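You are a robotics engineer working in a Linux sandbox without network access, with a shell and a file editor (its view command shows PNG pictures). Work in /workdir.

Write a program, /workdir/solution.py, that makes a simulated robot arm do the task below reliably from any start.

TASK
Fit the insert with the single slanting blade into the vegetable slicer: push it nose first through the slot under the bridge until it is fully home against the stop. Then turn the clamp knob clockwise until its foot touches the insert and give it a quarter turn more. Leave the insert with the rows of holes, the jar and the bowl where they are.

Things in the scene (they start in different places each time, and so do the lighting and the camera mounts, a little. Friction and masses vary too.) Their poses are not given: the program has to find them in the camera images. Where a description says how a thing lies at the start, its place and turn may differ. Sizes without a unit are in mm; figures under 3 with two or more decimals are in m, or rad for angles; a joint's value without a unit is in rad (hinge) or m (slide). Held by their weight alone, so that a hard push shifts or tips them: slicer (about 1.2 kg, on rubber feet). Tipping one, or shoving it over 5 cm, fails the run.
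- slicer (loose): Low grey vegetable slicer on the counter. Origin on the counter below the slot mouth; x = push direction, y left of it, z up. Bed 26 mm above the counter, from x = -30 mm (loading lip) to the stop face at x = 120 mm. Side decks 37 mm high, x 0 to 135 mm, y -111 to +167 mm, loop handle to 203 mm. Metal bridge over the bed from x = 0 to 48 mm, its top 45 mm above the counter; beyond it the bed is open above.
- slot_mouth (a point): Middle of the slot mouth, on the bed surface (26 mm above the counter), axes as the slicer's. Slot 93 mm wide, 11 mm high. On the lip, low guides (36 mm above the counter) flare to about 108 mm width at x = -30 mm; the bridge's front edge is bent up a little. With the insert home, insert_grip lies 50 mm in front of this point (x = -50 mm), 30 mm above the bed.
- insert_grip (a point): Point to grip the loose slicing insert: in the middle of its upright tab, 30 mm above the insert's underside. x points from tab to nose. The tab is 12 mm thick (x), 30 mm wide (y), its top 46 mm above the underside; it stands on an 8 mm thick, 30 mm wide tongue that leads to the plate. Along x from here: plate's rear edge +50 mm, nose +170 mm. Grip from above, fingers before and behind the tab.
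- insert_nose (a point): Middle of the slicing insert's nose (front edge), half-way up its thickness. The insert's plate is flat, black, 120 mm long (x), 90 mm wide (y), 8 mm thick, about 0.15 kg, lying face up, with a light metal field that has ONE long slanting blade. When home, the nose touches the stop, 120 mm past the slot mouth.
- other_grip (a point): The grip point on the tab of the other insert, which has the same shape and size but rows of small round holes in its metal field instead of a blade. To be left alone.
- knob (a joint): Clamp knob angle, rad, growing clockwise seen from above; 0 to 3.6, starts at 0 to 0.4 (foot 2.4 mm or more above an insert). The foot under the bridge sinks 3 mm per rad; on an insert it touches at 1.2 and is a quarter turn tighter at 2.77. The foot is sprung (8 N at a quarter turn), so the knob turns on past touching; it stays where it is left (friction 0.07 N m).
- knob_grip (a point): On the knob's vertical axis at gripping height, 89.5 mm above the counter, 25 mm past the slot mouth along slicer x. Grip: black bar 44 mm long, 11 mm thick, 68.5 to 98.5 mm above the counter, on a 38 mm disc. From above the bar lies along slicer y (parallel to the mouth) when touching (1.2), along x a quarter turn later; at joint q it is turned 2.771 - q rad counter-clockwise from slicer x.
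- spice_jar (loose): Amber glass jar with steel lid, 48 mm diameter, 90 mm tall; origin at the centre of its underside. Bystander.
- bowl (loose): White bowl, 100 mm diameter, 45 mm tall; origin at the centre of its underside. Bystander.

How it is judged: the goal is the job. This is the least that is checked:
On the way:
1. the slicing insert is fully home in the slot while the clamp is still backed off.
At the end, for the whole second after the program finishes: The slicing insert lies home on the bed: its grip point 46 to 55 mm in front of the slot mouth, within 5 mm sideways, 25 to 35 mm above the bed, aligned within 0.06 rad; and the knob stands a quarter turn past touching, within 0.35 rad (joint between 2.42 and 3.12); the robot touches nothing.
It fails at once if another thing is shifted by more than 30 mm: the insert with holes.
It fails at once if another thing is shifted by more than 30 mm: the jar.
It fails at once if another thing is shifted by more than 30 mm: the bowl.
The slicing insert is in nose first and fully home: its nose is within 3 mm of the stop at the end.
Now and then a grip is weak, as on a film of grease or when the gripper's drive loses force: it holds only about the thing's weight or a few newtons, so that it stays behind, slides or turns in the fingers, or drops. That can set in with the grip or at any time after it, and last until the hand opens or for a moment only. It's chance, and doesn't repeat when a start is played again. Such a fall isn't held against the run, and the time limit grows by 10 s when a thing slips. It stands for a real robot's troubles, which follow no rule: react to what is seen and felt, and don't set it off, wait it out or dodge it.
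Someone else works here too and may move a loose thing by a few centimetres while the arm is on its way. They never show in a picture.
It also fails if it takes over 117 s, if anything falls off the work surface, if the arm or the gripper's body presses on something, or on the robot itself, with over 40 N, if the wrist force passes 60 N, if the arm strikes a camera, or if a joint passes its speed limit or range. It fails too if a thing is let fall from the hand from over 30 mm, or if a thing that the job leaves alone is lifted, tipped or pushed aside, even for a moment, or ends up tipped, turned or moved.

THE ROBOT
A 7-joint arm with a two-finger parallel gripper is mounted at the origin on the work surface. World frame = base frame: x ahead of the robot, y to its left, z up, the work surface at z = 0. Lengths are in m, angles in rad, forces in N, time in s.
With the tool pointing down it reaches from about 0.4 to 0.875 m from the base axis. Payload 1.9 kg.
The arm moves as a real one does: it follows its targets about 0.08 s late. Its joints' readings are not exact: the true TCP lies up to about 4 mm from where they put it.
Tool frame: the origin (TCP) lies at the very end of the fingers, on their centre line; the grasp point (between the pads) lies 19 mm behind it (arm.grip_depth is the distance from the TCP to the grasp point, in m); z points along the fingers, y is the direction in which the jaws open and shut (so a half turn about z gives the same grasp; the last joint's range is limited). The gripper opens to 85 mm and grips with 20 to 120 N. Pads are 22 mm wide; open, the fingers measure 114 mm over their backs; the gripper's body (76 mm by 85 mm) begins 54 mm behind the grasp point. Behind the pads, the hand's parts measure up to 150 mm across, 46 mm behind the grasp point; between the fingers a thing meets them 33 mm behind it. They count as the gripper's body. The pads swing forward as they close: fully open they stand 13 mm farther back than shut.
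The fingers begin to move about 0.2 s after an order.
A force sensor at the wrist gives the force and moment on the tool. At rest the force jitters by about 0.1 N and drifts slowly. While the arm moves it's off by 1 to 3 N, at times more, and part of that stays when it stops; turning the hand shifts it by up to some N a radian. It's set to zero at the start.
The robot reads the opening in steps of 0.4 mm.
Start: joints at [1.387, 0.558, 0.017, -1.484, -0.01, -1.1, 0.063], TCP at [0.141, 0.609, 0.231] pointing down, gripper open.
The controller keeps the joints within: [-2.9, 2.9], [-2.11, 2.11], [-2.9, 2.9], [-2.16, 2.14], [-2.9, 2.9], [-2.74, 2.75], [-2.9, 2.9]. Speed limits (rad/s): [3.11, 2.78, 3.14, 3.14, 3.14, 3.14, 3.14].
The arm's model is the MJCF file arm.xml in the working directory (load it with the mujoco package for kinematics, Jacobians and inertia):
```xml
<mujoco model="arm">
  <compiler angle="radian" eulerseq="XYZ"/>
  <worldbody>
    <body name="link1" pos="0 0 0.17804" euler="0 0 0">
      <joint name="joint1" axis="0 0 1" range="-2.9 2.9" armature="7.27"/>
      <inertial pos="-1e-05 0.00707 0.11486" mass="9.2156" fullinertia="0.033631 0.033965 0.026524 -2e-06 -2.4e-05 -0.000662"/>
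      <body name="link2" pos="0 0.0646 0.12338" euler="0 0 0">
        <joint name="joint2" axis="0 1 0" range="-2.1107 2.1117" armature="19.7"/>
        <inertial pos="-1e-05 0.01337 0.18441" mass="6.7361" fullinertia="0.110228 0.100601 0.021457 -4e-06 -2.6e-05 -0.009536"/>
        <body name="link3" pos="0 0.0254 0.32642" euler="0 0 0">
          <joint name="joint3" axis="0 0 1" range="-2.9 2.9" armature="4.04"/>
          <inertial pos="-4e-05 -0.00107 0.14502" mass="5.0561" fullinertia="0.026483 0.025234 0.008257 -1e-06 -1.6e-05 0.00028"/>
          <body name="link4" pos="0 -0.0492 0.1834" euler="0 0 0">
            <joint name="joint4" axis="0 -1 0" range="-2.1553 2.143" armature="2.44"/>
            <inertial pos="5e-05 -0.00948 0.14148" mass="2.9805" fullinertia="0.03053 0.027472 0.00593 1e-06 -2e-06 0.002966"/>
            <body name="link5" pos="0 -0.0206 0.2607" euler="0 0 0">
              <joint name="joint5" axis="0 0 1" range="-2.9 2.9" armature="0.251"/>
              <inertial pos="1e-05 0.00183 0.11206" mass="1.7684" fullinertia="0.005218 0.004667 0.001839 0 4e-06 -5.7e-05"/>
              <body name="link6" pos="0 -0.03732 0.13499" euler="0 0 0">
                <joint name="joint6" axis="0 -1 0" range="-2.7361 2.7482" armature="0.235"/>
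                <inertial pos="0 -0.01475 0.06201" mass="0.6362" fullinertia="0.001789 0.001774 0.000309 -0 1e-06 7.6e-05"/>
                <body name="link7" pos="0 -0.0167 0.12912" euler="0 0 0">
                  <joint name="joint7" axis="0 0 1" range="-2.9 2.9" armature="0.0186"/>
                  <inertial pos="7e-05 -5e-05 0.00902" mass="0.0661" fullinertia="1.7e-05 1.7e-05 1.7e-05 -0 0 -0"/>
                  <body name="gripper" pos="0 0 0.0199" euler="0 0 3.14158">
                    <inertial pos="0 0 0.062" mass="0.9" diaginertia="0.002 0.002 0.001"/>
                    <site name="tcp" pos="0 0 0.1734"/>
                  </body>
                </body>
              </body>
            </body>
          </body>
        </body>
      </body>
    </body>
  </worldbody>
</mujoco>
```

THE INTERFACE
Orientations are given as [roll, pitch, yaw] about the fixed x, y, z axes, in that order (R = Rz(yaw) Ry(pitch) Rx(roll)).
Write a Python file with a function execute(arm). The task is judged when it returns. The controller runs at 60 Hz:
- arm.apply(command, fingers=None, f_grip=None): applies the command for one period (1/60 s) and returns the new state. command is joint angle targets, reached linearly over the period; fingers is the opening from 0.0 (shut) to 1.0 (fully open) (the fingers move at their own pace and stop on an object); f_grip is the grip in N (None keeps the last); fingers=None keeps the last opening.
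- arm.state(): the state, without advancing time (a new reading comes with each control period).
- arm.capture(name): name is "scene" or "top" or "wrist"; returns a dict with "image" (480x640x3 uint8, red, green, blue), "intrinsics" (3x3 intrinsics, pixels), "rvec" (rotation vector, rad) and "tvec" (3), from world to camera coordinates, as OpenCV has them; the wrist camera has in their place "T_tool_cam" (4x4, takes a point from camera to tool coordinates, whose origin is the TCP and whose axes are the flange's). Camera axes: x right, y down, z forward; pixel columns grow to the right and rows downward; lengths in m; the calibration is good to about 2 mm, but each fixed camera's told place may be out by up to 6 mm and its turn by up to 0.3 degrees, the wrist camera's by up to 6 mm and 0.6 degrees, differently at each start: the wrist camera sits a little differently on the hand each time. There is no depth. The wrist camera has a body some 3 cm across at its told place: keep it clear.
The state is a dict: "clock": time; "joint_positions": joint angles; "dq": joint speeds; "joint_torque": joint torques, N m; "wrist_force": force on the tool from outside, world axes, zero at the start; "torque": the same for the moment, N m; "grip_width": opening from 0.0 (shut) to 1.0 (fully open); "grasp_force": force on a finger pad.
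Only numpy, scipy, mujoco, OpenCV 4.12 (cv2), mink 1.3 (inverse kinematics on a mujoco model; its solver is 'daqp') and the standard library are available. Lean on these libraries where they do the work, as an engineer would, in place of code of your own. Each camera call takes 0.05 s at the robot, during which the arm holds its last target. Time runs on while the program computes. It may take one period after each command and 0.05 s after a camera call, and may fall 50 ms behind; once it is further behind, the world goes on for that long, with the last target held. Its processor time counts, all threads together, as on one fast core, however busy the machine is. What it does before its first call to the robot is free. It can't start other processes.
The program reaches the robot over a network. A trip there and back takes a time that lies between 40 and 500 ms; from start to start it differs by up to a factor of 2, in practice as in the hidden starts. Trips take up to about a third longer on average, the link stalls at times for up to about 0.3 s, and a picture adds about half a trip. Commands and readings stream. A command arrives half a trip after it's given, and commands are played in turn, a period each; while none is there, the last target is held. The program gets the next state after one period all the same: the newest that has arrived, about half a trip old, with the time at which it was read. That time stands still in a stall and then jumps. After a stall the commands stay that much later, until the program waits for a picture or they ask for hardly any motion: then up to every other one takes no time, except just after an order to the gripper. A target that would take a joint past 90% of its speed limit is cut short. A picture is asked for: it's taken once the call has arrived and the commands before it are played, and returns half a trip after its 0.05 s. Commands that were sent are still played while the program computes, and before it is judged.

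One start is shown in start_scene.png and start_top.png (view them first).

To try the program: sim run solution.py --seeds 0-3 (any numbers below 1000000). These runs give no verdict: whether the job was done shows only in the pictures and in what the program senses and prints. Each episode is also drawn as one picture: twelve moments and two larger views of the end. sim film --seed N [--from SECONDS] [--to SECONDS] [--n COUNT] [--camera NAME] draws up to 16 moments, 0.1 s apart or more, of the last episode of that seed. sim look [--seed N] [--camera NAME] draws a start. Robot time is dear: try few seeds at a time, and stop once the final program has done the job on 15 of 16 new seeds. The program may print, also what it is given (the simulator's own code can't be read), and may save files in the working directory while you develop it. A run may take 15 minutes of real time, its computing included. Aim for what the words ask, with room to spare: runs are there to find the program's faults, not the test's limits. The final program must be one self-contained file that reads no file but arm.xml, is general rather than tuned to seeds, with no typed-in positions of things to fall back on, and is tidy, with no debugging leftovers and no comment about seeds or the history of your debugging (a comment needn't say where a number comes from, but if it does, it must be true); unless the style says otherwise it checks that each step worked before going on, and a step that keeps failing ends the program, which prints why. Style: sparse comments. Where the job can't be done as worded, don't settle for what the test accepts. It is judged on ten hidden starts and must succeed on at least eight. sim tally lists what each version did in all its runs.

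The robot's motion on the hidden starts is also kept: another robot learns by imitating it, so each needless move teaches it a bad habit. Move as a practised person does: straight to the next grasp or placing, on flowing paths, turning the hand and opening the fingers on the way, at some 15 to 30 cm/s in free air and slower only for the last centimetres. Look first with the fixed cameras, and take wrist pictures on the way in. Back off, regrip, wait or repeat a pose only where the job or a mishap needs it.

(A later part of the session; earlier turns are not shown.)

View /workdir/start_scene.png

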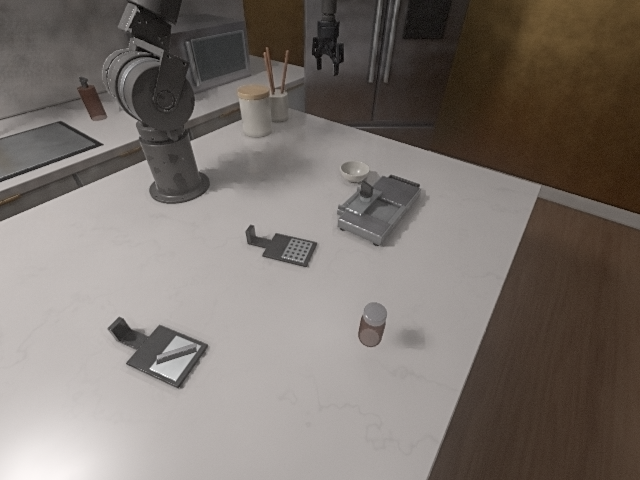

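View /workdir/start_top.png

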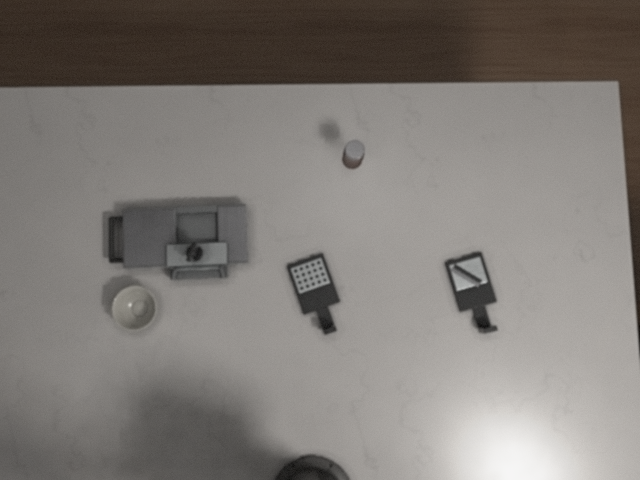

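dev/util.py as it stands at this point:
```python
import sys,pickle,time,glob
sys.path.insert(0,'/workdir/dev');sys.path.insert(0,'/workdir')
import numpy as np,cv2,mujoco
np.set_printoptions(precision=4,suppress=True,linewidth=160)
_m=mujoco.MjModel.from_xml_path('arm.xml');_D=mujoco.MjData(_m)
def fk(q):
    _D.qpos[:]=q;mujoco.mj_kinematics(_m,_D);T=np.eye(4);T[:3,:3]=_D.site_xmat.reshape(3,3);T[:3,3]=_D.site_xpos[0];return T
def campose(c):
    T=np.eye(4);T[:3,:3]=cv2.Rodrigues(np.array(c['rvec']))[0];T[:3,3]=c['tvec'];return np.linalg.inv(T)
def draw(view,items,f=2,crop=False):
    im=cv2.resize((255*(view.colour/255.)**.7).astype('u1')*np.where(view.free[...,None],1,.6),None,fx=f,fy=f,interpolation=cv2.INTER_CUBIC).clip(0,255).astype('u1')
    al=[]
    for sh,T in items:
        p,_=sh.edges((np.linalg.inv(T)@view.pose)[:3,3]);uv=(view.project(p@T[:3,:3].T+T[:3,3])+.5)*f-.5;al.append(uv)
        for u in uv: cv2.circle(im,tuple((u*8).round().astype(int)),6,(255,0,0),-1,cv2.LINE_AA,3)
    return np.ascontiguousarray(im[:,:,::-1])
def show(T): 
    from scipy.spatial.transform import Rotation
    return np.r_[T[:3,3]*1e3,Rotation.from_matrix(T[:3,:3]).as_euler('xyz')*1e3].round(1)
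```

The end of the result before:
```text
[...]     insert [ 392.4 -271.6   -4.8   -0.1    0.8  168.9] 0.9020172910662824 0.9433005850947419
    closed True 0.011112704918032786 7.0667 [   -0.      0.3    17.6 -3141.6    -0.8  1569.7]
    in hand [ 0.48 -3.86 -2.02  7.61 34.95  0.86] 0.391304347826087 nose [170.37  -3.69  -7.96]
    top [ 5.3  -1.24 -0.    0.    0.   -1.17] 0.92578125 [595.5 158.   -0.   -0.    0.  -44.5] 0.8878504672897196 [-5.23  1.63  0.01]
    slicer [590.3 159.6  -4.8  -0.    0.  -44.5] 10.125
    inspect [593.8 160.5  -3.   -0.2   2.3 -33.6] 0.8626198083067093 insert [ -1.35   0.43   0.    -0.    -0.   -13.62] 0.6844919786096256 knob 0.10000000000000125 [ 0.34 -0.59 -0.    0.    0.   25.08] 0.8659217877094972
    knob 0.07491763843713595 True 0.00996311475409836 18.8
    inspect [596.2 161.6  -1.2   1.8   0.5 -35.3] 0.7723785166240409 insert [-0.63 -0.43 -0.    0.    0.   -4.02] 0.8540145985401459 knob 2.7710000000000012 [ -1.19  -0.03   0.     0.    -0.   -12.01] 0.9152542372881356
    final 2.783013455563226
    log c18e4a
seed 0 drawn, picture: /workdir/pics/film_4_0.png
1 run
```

```bash
cd /workdir; python -c "import matplotlib; print(matplotlib.__version__)"; cat > dev/lg.py <<'E'
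from util import *
log,shots=pickle.load(open(f'data/r_{sys.argv[1]}.pkl','rb'));t0,t1,st=float(sys.argv[2]),float(sys.argv[3]),int(sys.argv[4])
for q,f,s in log[::st]:
    if t0<=s['clock']<=t1:
        A,B=fk(q),fk(s['joint_positions']);print('%.2f'%s['clock'],'cmd',(A[:3,3]*1e3).round(1),'is',(B[:3,3]*1e3).round(1),'yaw %.2f'%np.arctan2(B[1,0],B[0,0]),'F',s['wrist_force'].round(1),'M',s['torque'].round(2),'f %.2f w %.1f g %.0f'%(f,s['grip_width']*85,s['grasp_force']))
E
python dev/lg.py c18e4a 5.5 24 7
python - <<'E'
import pickle,cv2,numpy as np
log,shots=pickle.load(open('data/r_c18e4a.pkl','rb'))
ims=[s[1]['image'] for s in shots[1:]];cv2.imwrite('pics/m.png',np.vstack([np.hstack(ims[:3]),np.hstack(ims[3:6])])[:,:,::-1])
E
```

View /workdir/pics/film_4_0.png

View /workdir/pics/m.png

```text
5.68 cmd [ 406.4 -266.5  113.5] is [ 407.1 -266.6  115.4] yaw 1.72 F [-1.8  0.1  0.2] M [-0.01  0.07 -0.01] f 0.49 w 42.2 g 0
5.80 cmd [ 403.1 -267.7  100.1] is [ 406.9 -266.5  115.2] yaw 1.72 F [-1.9  0.1  0. ] M [0.01 0.06 0.  ] f 0.49 w 42.2 g 0
5.92 cmd [ 397.5 -269.7   78. ] is [ 407.1 -266.7  114. ] yaw 1.72 F [-1.6 -0.2  1.1] M [-0.01  0.07  0.  ] f 0.49 w 42.2 g 0
6.03 cmd [ 393.3 -271.3   56.8] is [ 405.7 -267.4  103.3] yaw 1.73 F [-1.6  0.1  1.3] M [0.01 0.05 0.  ] f 0.49 w 42.2 g 0
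6.15 cmd [ 392.4 -271.6   38.8] is [ 399.8 -268.7   82.3] yaw 1.73 F [-2.5  0.3  0.8] M [-0.    0.05  0.  ] f 0.49 w 42.2 g 0
6.27 cmd [ 392.4 -271.6   24.9] is [ 394.6 -270.1   60.2] yaw 1.74 F [-3.4 -0.6 -0.1] M [0.   0.09 0.01] f 0.49 w 42.2 g 0
6.38 cmd [ 392.4 -271.6   16.1] is [ 392.6 -270.5   41. ] yaw 1.74 F [-2.3 -0.3 -0.1] M [-0.    0.07  0.01] f 0.49 w 42.2 g 0
6.50 cmd [ 392.4 -271.6   13.3] is [ 392.3 -270.3   25.9] yaw 1.74 F [-3.  -0.2 -0.5] M [ 0.01  0.08 -0.  ] f 0.00 w 42.2 g 0
6.62 cmd [ 392.4 -271.6   13.2] is [ 392.3 -270.3   16.3] yaw 1.74 F [-2.3  0.2 -0.3] M [ 0.    0.07 -0.01] f 0.00 w 42.2 g 0
6.73 cmd [ 392.4 -271.6   13.2] is [ 392.2 -270.7   12.7] yaw 1.74 F [-2.2  0.1 -0.2] M [0.01 0.06 0.  ] f 0.00 w 42.2 g 0
6.85 cmd [ 392.4 -271.6   13.2] is [ 392.2 -271.2   12.7] yaw 1.74 F [-2.   0.2  0.1] M [-0.    0.08 -0.01] f 0.00 w 29.9 g 0
6.97 cmd [ 392.4 -271.6   13.2] is [ 392.1 -271.3   12.7] yaw 1.74 F [-6.4  0.6  1.3] M [0.03 0.55 0.02] f 0.00 w 12.6 g 1
7.08 cmd [ 392.4 -271.6   13.2] is [ 392.3 -271.3   12.8] yaw 1.74 F [-2.7  2.4 15. ] M [ 0.46 -0.21  0.03] f 0.00 w 11.1 g 61
7.20 cmd [ 392.4 -271.6   14.1] is [ 392.3 -271.3   12.8] yaw 1.74 F [-2.9  2.6 15.9] M [ 0.47 -0.2   0.04] f 0.00 w 11.1 g 61
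7.32 cmd [ 392.4 -271.5   22.7] is [ 392.3 -271.3   12.8] yaw 1.74 F [-3.   2.5 15.9] M [ 0.46 -0.19  0.04] f 0.00 w 11.1 g 61
7.43 cmd [ 393.3 -268.5   43.2] is [ 392.3 -271.3   12.8] yaw 1.74 F [-2.8  1.8  9.9] M [ 0.33 -0.19  0.04] f 0.00 w 11.1 g 60
7.55 cmd [ 396.9 -255.8   66.6] is [ 390.6 -270.3   17. ] yaw 1.74 F [-1.5  0.4 -3.3] M [-0.02  0.22  0.  ] f 0.00 w 11.1 g 58
7.67 cmd [ 403.4 -232.3   84.1] is [ 387.7 -268.5   34.8] yaw 1.73 F [-3.5 -0.7 -3.1] M [-0.11  0.25 -0.  ] f 0.00 w 11.1 g 58
7.78 cmd [ 410.5 -203.4   94. ] is [ 390.6 -260.5   59.9] yaw 1.72 F [-2.3 -0.1 -1.6] M [-0.11  0.25 -0.01] f 0.00 w 11.1 g 58
7.90 cmd [ 416.8 -172.2   97.3] is [ 401.1 -241.7   81.5] yaw 1.71 F [-1.6  0.1  0.1] M [-0.1   0.16 -0.01] f 0.00 w 11.1 g 58
8.02 cmd [ 421.9 -140.1   97.6] is [ 409.2 -213.7   93.4] yaw 1.70 F [-2.4 -0.9 -1.5] M [-0.04  0.2   0.  ] f 0.00 w 11.1 g 58
8.13 cmd [ 425.4 -107.6   97.6] is [ 415.8 -182.9   97.8] yaw 1.69 F [-2.2 -0.5 -1.3] M [-0.03  0.17 -0.  ] f 0.00 w 11.1 g 58
8.25 cmd [427.3 -75.   97.6] is [ 419.7 -149.9   97.9] yaw 1.68 F [-1.4 -0.7 -1.9] M [-0.03  0.19  0.  ] f 0.00 w 11.1 g 58
8.37 cmd [427.6 -42.4  97.6] is [ 423.7 -117.5   98.7] yaw 1.66 F [-2.3 -1.4 -1.9] M [-0.02  0.19  0.01] f 0.00 w 11.1 g 58
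8.48 cmd [426.2  -9.8  97.6] is [427.  -85.1 100.3] yaw 1.65 F [-2.  -0.5 -0.6] M [-0.03  0.18  0.01] f 0.00 w 11.1 g 58
8.60 cmd [423.1  22.6  97.6] is [428.  -52.3 100.4] yaw 1.63 F [-1.1 -0.7 -2.3] M [-0.01  0.18 -0.01] f 0.00 w 11.1 g 58
8.72 cmd [418.2  54.9  97.6] is [427.1 -19.5 100.2] yaw 1.61 F [-1.1 -0.3 -0.4] M [-0.01  0.18  0.01] f 0.00 w 11.1 g 58
8.83 cmd [411.5  86.7  97. ] is [424.6  13.1 100.2] yaw 1.60 F [-1.5  0.3 -2.7] M [-0.    0.18 -0.01] f 0.00 w 11.1 g 58
8.95 cmd [403.2 117.   92.4] is [420.4  45.5 100.2] yaw 1.58 F [-3.3 -1.1 -2.4] M [-0.    0.21  0.01] f 0.00 w 11.1 g 58
9.07 cmd [394.4 143.8  82.5] is [414.2  77.6  99.8] yaw 1.57 F [-2.3 -0.6 -1.1] M [-0.    0.22 -0.  ] f 0.00 w 11.5 g 24
9.18 cmd [388.2 161.2  73.3] is [407.1 108.9  96.8] yaw 1.55 F [-0.8 -0.3 -1.1] M [0.01 0.18 0.  ] f 0.00 w 11.5 g 23
9.30 cmd [385.9 167.4  69.9] is [398.5 137.   88. ] yaw 1.54 F [-1.3  0.3 -2. ] M [0.07 0.17 0.02] f 0.00 w 11.5 g 23
9.42 cmd [385.7 167.9  69.6] is [389.8 156.1  77. ] yaw 1.53 F [-1.4  0.9 -1.5] M [0.09 0.23 0.01] f 0.00 w 11.5 g 23
10.20 cmd [385.7 167.9  69.6] is [384.  166.8  69.2] yaw 1.52 F [-1.  -0.  -1.5] M [ 0.01  0.18 -0.  ] f 0.00 w 11.5 g 23
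10.32 cmd [386.7 168.   67.9] is [384.  166.9  69.2] yaw 1.52 F [-1.  -0.1 -1.5] M [0.01 0.18 0.  ] f 0.00 w 11.5 g 23
10.43 cmd [391.7 168.2  59.6] is [385.2 167.6  69.5] yaw 1.53 F [-0.7  0.2 -1.5] M [ 0.02  0.14 -0.01] f 0.00 w 11.5 g 23
10.55 cmd [397.1 168.4  51. ] is [386.3 167.8  69. ] yaw 1.52 F [-1.2 -0.1 -0.9] M [-0.01  0.21 -0.02] f 0.00 w 11.5 g 23
10.67 cmd [400.6 168.3  45.6] is [390.3 168.6  62.5] yaw 1.52 F [-0.5 -0.4 -0.4] M [0.   0.17 0.  ] f 0.00 w 11.5 g 23
10.78 cmd [404.  168.2  41.2] is [395.1 169.9  52.7] yaw 1.52 F [-1.7 -0.2 -1.8] M [0.03 0.18 0.01] f 0.00 w 11.5 g 23
10.90 cmd [408.2 168.   39.8] is [399.5 168.8  46.3] yaw 1.52 F [-0.5 -0.2 -1.8] M [0.01 0.17 0.  ] f 0.00 w 11.5 g 23
11.02 cmd [412.9 167.8  39.8] is [403.  167.8  41.8] yaw 1.52 F [-0.8 -0.2 -1.7] M [ 0.01  0.17 -0.02] f 0.00 w 11.5 g 23
11.13 cmd [417.5 167.6  39.8] is [406.8 167.5  39.3] yaw 1.52 F [-1.8 -0.2  0.6] M [-0.02 -0.03 -0.02] f 0.00 w 11.5 g 23
11.25 cmd [422.2 167.4  39.8] is [410.5 167.3  37.2] yaw 1.53 F [-2.5  0.5  2.4] M [ 0.   -0.19  0.01] f 0.00 w 11.5 g 23
11.37 cmd [427.1 167.2  39.8] is [415.2 166.9  36.8] yaw 1.53 F [-3.1  0.8  2.1] M [ 0.12 -0.12  0.1 ] f 0.00 w 11.5 g 23
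11.48 cmd [434.6 166.8  39.8] is [420.2 167.1  36.9] yaw 1.53 F [-3.   2.   0.8] M [0.27 0.04 0.22] f 0.00 w 11.9 g 23
11.60 cmd [443.9 166.4  39.8] is [425.6 167.3  36.8] yaw 1.53 F [-2.5  1.4  0.7] M [ 0.17 -0.    0.15] f 0.00 w 11.9 g 22
11.72 cmd [453.3 166.   39.8] is [433.2 167.4  38.1] yaw 1.53 F [-1.6 -0.2 -1.8] M [0.06 0.25 0.04] f 0.00 w 11.9 g 21
11.83 cmd [462.6 165.6  39.8] is [444.1 167.   41.3] yaw 1.52 F [-1.3 -0.2 -1.5] M [0.03 0.16 0.02] f 0.00 w 11.5 g 20
11.95 cmd [471.9 165.2  39.8] is [453.5 166.5  41.6] yaw 1.52 F [-0.8  0.1 -0.1] M [0.07 0.12 0.03] f 0.00 w 11.5 g 18
12.07 cmd [481.2 164.8  39.8] is [462.1 165.7  40.6] yaw 1.52 F [-2.3  0.5  2.1] M [0.05 0.05 0.05] f 0.00 w 11.5 g 23
12.18 cmd [490.6 164.3  39.8] is [471.1 165.1  40.1] yaw 1.53 F [-2.2  0.6  2.5] M [0.07 0.09 0.07] f 0.00 w 11.5 g 23
12.30 cmd [499.9 163.9  39.8] is [480.2 164.8  39.9] yaw 1.53 F [-2.7  0.5  2.1] M [0.01 0.1  0.01] f 0.00 w 11.5 g 24
12.42 cmd [509.2 163.5  39.8] is [489.4 164.7  39.8] yaw 1.53 F [-3.1  1.   2.4] M [0.01 0.13 0.01] f 0.00 w 11.5 g 24
12.53 cmd [518.5 163.1  39.8] is [498.7 164.2  39.8] yaw 1.53 F [-2.5  1.3  2.8] M [ 0.01  0.13 -0.01] f 0.00 w 11.5 g 24
12.65 cmd [527.7 162.7  39.8] is [508.  163.8  39.8] yaw 1.53 F [-2.4  0.4  2.7] M [0.02 0.13 0.  ] f 0.00 w 11.5 g 24
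12.77 cmd [534.  162.4  39.8] is [517.3 163.4  39.8] yaw 1.53 F [-2.8  0.3  2.7] M [0.01 0.13 0.01] f 0.00 w 11.5 g 24
12.88 cmd [537.  162.3  39.8] is [526.5 163.   39.7] yaw 1.53 F [-2.7  0.4  2.7] M [-0.    0.14 -0.  ] f 0.00 w 11.5 g 24
13.00 cmd [538.  162.2  39.8] is [533.6 162.6  39.5] yaw 1.53 F [-1.9 -0.   2.6] M [0.05 0.11 0.03] f 0.00 w 11.5 g 24
13.12 cmd [538.6 162.2  39.8] is [536.8 162.4  39.4] yaw 1.53 F [-1.6  0.6  0.1] M [0.04 0.01 0.04] f 0.00 w 11.5 g 24
13.23 cmd [539.1 162.2  39.8] is [537.9 162.4  39.6] yaw 1.53 F [-1.4  0.3 -0.6] M [0.02 0.07 0.02] f 0.00 w 11.5 g 24
13.35 cmd [539.7 162.1  39.8] is [538.4 162.5  39.8] yaw 1.53 F [-1.3  0.1 -0.9] M [ 0.    0.12 -0.01] f 0.00 w 11.5 g 24
13.47 cmd [540.3 162.1  39.8] is [539.  162.5  39.9] yaw 1.53 F [-1.6  0.3 -0.9] M [ 0.01  0.12 -0.01] f 0.00 w 11.5 g 24
13.58 cmd [540.9 162.1  39.8] is [539.6 162.5  39.8] yaw 1.53 F [-1.5  0.2 -0.7] M [0.01 0.08 0.  ] f 0.00 w 11.5 g 24
13.70 cmd [541.5 162.1  39.8] is [539.9 162.3  39.7] yaw 1.53 F [-3.  -0.  -0.1] M [-0.    0.3   0.03] f 0.00 w 11.5 g 23
13.82 cmd [542.1 162.   39.8] is [540.  162.2  39.6] yaw 1.53 F [-5.8 -0.3  1.1] M [-0.05  0.65  0.09] f 0.00 w 11.5 g 23
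13.93 cmd [542.6 162.   39.8] is [540.4 162.1  39.6] yaw 1.53 F [-6.4 -0.2  1.3] M [-0.07  0.72  0.08] f 0.00 w 11.5 g 23
14.05 cmd [543.2 162.   39.8] is [541.  162.1  39.6] yaw 1.53 F [-6.5  0.   1.3] M [-0.06  0.73  0.07] f 0.00 w 11.5 g 23
14.17 cmd [543.3 162.   39.8] is [541.6 162.1  39.6] yaw 1.53 F [-6.4  0.1  1.4] M [-0.07  0.73  0.09] f 0.00 w 11.5 g 23
14.28 cmd [543.3 162.   39.8] is [542.2 162.1  39.6] yaw 1.53 F [-6.3 -0.1  1.3] M [-0.06  0.72  0.07] f 0.00 w 11.5 g 23
14.40 cmd [543.3 162.   39.8] is [542.4 162.   39.6] yaw 1.53 F [-6.3 -0.2  1.3] M [-0.06  0.71  0.08] f 0.00 w 11.5 g 23
14.52 cmd [543.3 162.   39.8] is [542.5 162.1  39.6] yaw 1.53 F [-6.4 -0.1  1.4] M [-0.06  0.71  0.09] f 0.00 w 11.5 g 23
14.63 cmd [543.3 162.   39.8] is [542.4 162.   39.6] yaw 1.53 F [-6.4 -0.2  1.4] M [-0.06  0.71  0.09] f 0.00 w 11.5 g 23
14.75 cmd [543.3 162.   39.8] is [542.4 162.1  39.6] yaw 1.53 F [-6.4 -0.2  1.4] M [-0.07  0.72  0.08] f 0.00 w 11.5 g 23
14.87 cmd [543.3 162.   39.8] is [542.4 162.   39.6] yaw 1.53 F [-6.4 -0.1  1.4] M [-0.05  0.71  0.09] f 0.28 w 11.5 g 23
14.98 cmd [543.3 162.   39.8] is [542.4 162.   39.6] yaw 1.53 F [-6.4 -0.1  1.4] M [-0.06  0.71  0.08] f 0.28 w 11.5 g 23
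15.10 cmd [543.3 162.   39.8] is [542.4 162.   39.6] yaw 1.53 F [-6.3 -0.1  1.4] M [-0.07  0.71  0.08] f 0.28 w 11.5 g 23
15.22 cmd [543.3 162.   39.8] is [542.6 162.1  39.6] yaw 1.53 F [-0.7  0.4  0.1] M [ 0.02 -0.02  0.  ] f 0.28 w 14.2 g 0
15.33 cmd [543.3 162.   40. ] is [543.3 162.3  39.9] yaw 1.53 F [-1.1  0.2  0.1] M [0.01 0.04 0.01] f 0.28 w 24.1 g 0
15.45 cmd [543.3 162.   45.2] is [543.3 162.4  39.9] yaw 1.53 F [-1.1  0.2  0.1] M [0.01 0.04 0.01] f 0.28 w 24.1 g 0
15.57 cmd [543.3 162.   61.9] is [543.4 162.4  39.9] yaw 1.53 F [-1.2  0.1  0.1] M [ 0.01  0.04 -0.01] f 0.28 w 24.1 g 0
15.68 cmd [543.4 162.   84.7] is [541.9 161.8  40.5] yaw 1.53 F [-1.  -0.2 -1.5] M [-0.01  0.06 -0.  ] f 0.28 w 24.1 g 0
15.80 cmd [545.1 161.9 105.3] is [541.1 161.5  53.6] yaw 1.53 F [-0.8  0.6 -0.9] M [ 0.    0.03 -0.01] f 0.49 w 24.1 g 0
15.92 cmd [552.8 161.5 116.6] is [542.6 162.1  78.2] yaw 1.53 F [-0.1  0.5 -0.8] M [ 0.    0.02 -0.  ] f 0.49 w 24.1 g 0
16.03 cmd [564.8 161.  121. ] is [545.  162.4 101.7] yaw 1.55 F [-0.8  0.   0.9] M [0.01 0.06 0.01] f 0.49 w 24.1 g 0
16.15 cmd [577.4 160.3 124.6] is [552.  162.4 116.5] yaw 1.64 F [-1.3  0.3  0.2] M [0.01 0.09 0.  ] f 0.49 w 33.7 g 0
16.27 cmd [590.  159.7 128.1] is [564.1 161.9 124.3] yaw 1.80 F [-2.1 -0.8  0.3] M [-0.01  0.09 -0.02] f 0.49 w 42.2 g 0
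16.38 cmd [602.4 159.1 131.6] is [576.6 161.1 127.8] yaw 1.97 F [-4.3 -1.2 -0.1] M [-0.02  0.12 -0.  ] f 0.49 w 42.2 g 0
16.50 cmd [611.8 158.7 134.2] is [588.9 160.3 130.8] yaw 2.15 F [-4.1 -0.8  0.4] M [-0.03  0.15 -0.01] f 0.49 w 42.2 g 0
16.62 cmd [615.1 158.5 135.1] is [601.4 159.7 134.3] yaw 2.32 F [-5.  -1.9 -0.6] M [-0.06  0.16 -0.02] f 0.49 w 42.2 g 0
16.73 cmd [615.3 158.5 135.2] is [611.8 159.1 136.9] yaw 2.46 F [-4.8 -1.1  0.4] M [-0.06  0.15 -0.01] f 0.49 w 42.2 g 0
17.25 cmd [615.3 158.5 135.1] is [615.7 158.5 135.8] yaw 2.53 F [-5.6 -2.3  0.2] M [-0.07  0.19 -0.01] f 0.49 w 42.2 g 0
17.37 cmd [615.7 158.7 131.1] is [615.6 158.5 135.5] yaw 2.53 F [-5.5 -2.4  0.1] M [-0.1   0.17 -0.02] f 0.49 w 42.2 g 0
17.48 cmd [617.3 159.2 116.6] is [615.6 158.5 135.4] yaw 2.53 F [-5.4 -2.4 -0. ] M [-0.08  0.17 -0.02] f 0.49 w 42.2 g 0
17.60 cmd [618.7 159.6 101.5] is [615.4 158.4 132.9] yaw 2.54 F [-6.3 -2.2  0. ] M [-0.1   0.23 -0.02] f 0.49 w 42.2 g 0
17.72 cmd [619.  159.7  91.1] is [619.3 159.6 121.5] yaw 2.60 F [-7.  -2.1  0.5] M [-0.09  0.19 -0.02] f 0.49 w 42.2 g 0
17.83 cmd [618.9 159.7  81.9] is [622.2 160.6 106. ] yaw 2.65 F [-5.7 -2.5  0.1] M [-0.11  0.2  -0.03] f 0.49 w 42.2 g 0
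17.95 cmd [618.9 159.7  75.2] is [622.1 160.5  94. ] yaw 2.66 F [-5.9 -1.8  0.6] M [-0.1   0.2  -0.03] f 0.49 w 42.2 g 0
18.07 cmd [618.9 159.7  73.9] is [620.7 160.1  84.4] yaw 2.66 F [-5.9 -2.3  0.3] M [-0.11  0.2  -0.01] f 0.49 w 42.2 g 0
18.18 cmd [618.9 159.7  73.9] is [619.7 159.8  76.5] yaw 2.66 F [-6.2 -3.4 -0.7] M [-0.09  0.19 -0.01] f 0.00 w 42.2 g 0
18.30 cmd [618.9 159.7  73.9] is [619.1 159.6  73.6] yaw 2.66 F [-5.7 -3.1 -0.1] M [-0.1   0.19 -0.03] f 0.00 w 42.2 g 0
18.42 cmd [618.9 159.7  73.9] is [619.2 159.6  73.6] yaw 2.66 F [-5.9 -3.   0.2] M [-0.1   0.2  -0.02] f 0.00 w 42.2 g 0
18.53 cmd [618.9 159.7  73.9] is [619.  159.6  73.5] yaw 2.66 F [-5.8 -3.   0.2] M [-0.1   0.18 -0.02] f 0.00 w 34.9 g 0
18.65 cmd [618.9 159.7  73.9] is [618.9 159.5  73.4] yaw 2.66 F [-5.8 -3.   0. ] M [-0.1   0.19 -0.02] f 0.00 w 17.6 g 0
18.77 cmd [618.9 159.7  73.9] is [619.2 159.7  73.5] yaw 2.66 F [-8.6 -0.2  8.4] M [0.52 0.7  0.02] f 0.00 w 10.0 g 62
18.88 cmd [618.9 159.7  73.9] is [619.2 159.7  73.5] yaw 2.66 F [-8.6  0.3  9.5] M [0.63 0.72 0.02] f 0.00 w 10.0 g 62
19.00 cmd [618.9 159.7  73.9] is [619.2 159.7  73.5] yaw 2.66 F [-8.7  0.   9.5] M [0.6  0.69 0.02] f 0.00 w 10.0 g 62
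19.12 cmd [618.9 159.7  73.9] is [619.2 159.8  73.5] yaw 2.66 F [-8.6  0.2  9.5] M [0.59 0.7  0.  ] f 0.00 w 10.0 g 62
19.23 cmd [618.9 159.7  73.9] is [619.2 159.7  73.5] yaw 2.63 F [-10.   -0.3  10.2] M [0.41 0.87 0.05] f 0.00 w 10.0 g 62
19.35 cmd [618.9 159.7  73.9] is [619.2 159.6  73.5] yaw 2.52 F [-12.4  -3.9  10.5] M [-0.2   1.51  0.08] f 0.00 w 10.0 g 62
19.47 cmd [618.9 159.7  73.9] is [619.1 159.5  73.5] yaw 2.35 F [-13.9  -5.7  12. ] M [-0.71  1.76  0.09] f 0.00 w 10.0 g 62
19.58 cmd [618.9 159.7  73.9] is [619.2 159.5  73.5] yaw 2.18 F [-10.4  -4.8  11.3] M [-0.67  1.45  0.09] f 0.00 w 10.0 g 62
19.70 cmd [618.9 159.7  73.9] is [619.1 159.5  73.5] yaw 2.01 F [-12.8  -5.2  12.6] M [-0.7   1.94  0.09] f 0.00 w 10.0 g 62
19.82 cmd [618.9 159.7  73.9] is [619.1 159.5  73.5] yaw 1.83 F [-11.1  -3.5  12.8] M [-0.4   1.65  0.09] f 0.00 w 10.0 g 62
19.93 cmd [618.9 159.7  73.9] is [619.1 159.6  73.5] yaw 1.66 F [-10.7  -2.1  12.9] M [-0.16  1.77  0.09] f 0.00 w 10.0 g 62
20.05 cmd [618.9 159.7  73.9] is [619.1 159.6  73.5] yaw 1.48 F [-11.2  -1.1  12.9] M [0.11 1.99 0.1 ] f 0.00 w 10.0 g 62
20.17 cmd [618.9 159.7  73.9] is [619.1 159.7  73.5] yaw 1.31 F [-8.2  0.4 13.1] M [0.48 1.62 0.1 ] f 0.00 w 10.0 g 62
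20.28 cmd [618.9 159.7  73.9] is [619.1 159.7  73.5] yaw 1.13 F [-8.3  1.7 13.8] M [0.71 1.73 0.09] f 0.00 w 10.0 g 62
20.40 cmd [618.9 159.7  73.9] is [619.1 159.8  73.5] yaw 0.96 F [-6.8  3.4 13.4] M [0.98 1.54 0.09] f 0.00 w 10.0 g 62
20.52 cmd [618.9 159.7  73.9] is [619.1 159.8  73.5] yaw 0.78 F [-4.8  3.5 12.4] M [1.21 1.13 0.07] f 0.00 w 10.0 g 62
20.63 cmd [618.9 159.7  73.9] is [619.2 159.9  73.5] yaw 0.61 F [-3.   3.7 11.5] M [1.42 1.   0.08] f 0.00 w 10.0 g 62
20.75 cmd [618.9 159.7  73.9] is [619.2 159.9  73.5] yaw 0.43 F [-1.8  4.2 10.3] M [1.54 0.66 0.08] f 0.00 w 10.0 g 62
20.87 cmd [618.9 159.7  73.9] is [619.2 159.9  73.5] yaw 0.26 F [ 1.2  3.9 10.2] M [1.61 0.33 0.06] f 0.00 w 10.0 g 62
20.98 cmd [618.9 159.7  73.9] is [619.2 159.9  73.5] yaw 0.10 F [2.6 2.6 9.5] M [1.6  0.02 0.06] f 0.00 w 10.0 g 62
21.10 cmd [618.9 159.7  73.9] is [619.3 159.9  73.5] yaw 0.00 F [3.9 3.  9.3] M [ 1.58 -0.15  0.05] f 0.49 w 10.0 g 62
21.22 cmd [618.9 159.7  73.9] is [619.3 159.9  73.5] yaw -0.03 F [4.  2.6 9.3] M [ 1.58 -0.21  0.04] f 0.49 w 10.0 g 62
21.33 cmd [618.9 159.7  73.9] is [619.3 159.9  73.5] yaw -0.03 F [3.8 2.9 9.2] M [ 1.59 -0.21  0.05] f 0.49 w 10.0 g 62
21.45 cmd [618.9 159.7  73.9] is [619.2 159.6  73.4] yaw -0.03 F [ 3.9 -5.3  0.3] M [-0.19 -0.11 -0.05] f 0.49 w 16.9 g 0
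21.57 cmd [618.9 159.7  74.8] is [619.2 159.6  73.4] yaw -0.03 F [ 4.5 -5.1 -0.1] M [-0.2  -0.16 -0.08] f 0.49 w 34.1 g 0
21.68 cmd [619.  159.7  86.5] is [619.2 159.7  73.4] yaw -0.03 F [ 4.4 -4.6 -0.1] M [-0.16 -0.14 -0.06] f 0.49 w 42.2 g 0
21.80 cmd [619.  159.7 108.9] is [619.2 159.6  73.4] yaw -0.03 F [ 4.4 -4.8 -0.1] M [-0.17 -0.17 -0.05] f 0.49 w 42.2 g 0
21.92 cmd [619.1 159.7 129.6] is [615.4 158.5  78.6] yaw -0.03 F [ 4.6 -4.6 -0.2] M [-0.16 -0.17 -0.05] f 0.49 w 42.2 g 0
22.03 cmd [619.1 159.7 136.8] is [612.3 157.4  98.8] yaw -0.03 F [ 3.5 -4.8  0.1] M [-0.17 -0.15 -0.05] f 0.49 w 42.2 g 0
22.15 cmd [619.1 159.7 136.9] is [614.2 158.  123.1] yaw -0.03 F [ 4.3 -5.   0.1] M [-0.17 -0.14 -0.04] f 0.49 w 42.2 g 0
Traceback (most recent call last):
  File "<string>", line 1, in <module>
    import matplotlib; print(matplotlib.__version__)
    ^^^^^^^^^^^^^^^^^
ModuleNotFoundError: No module named 'matplotlib'
```

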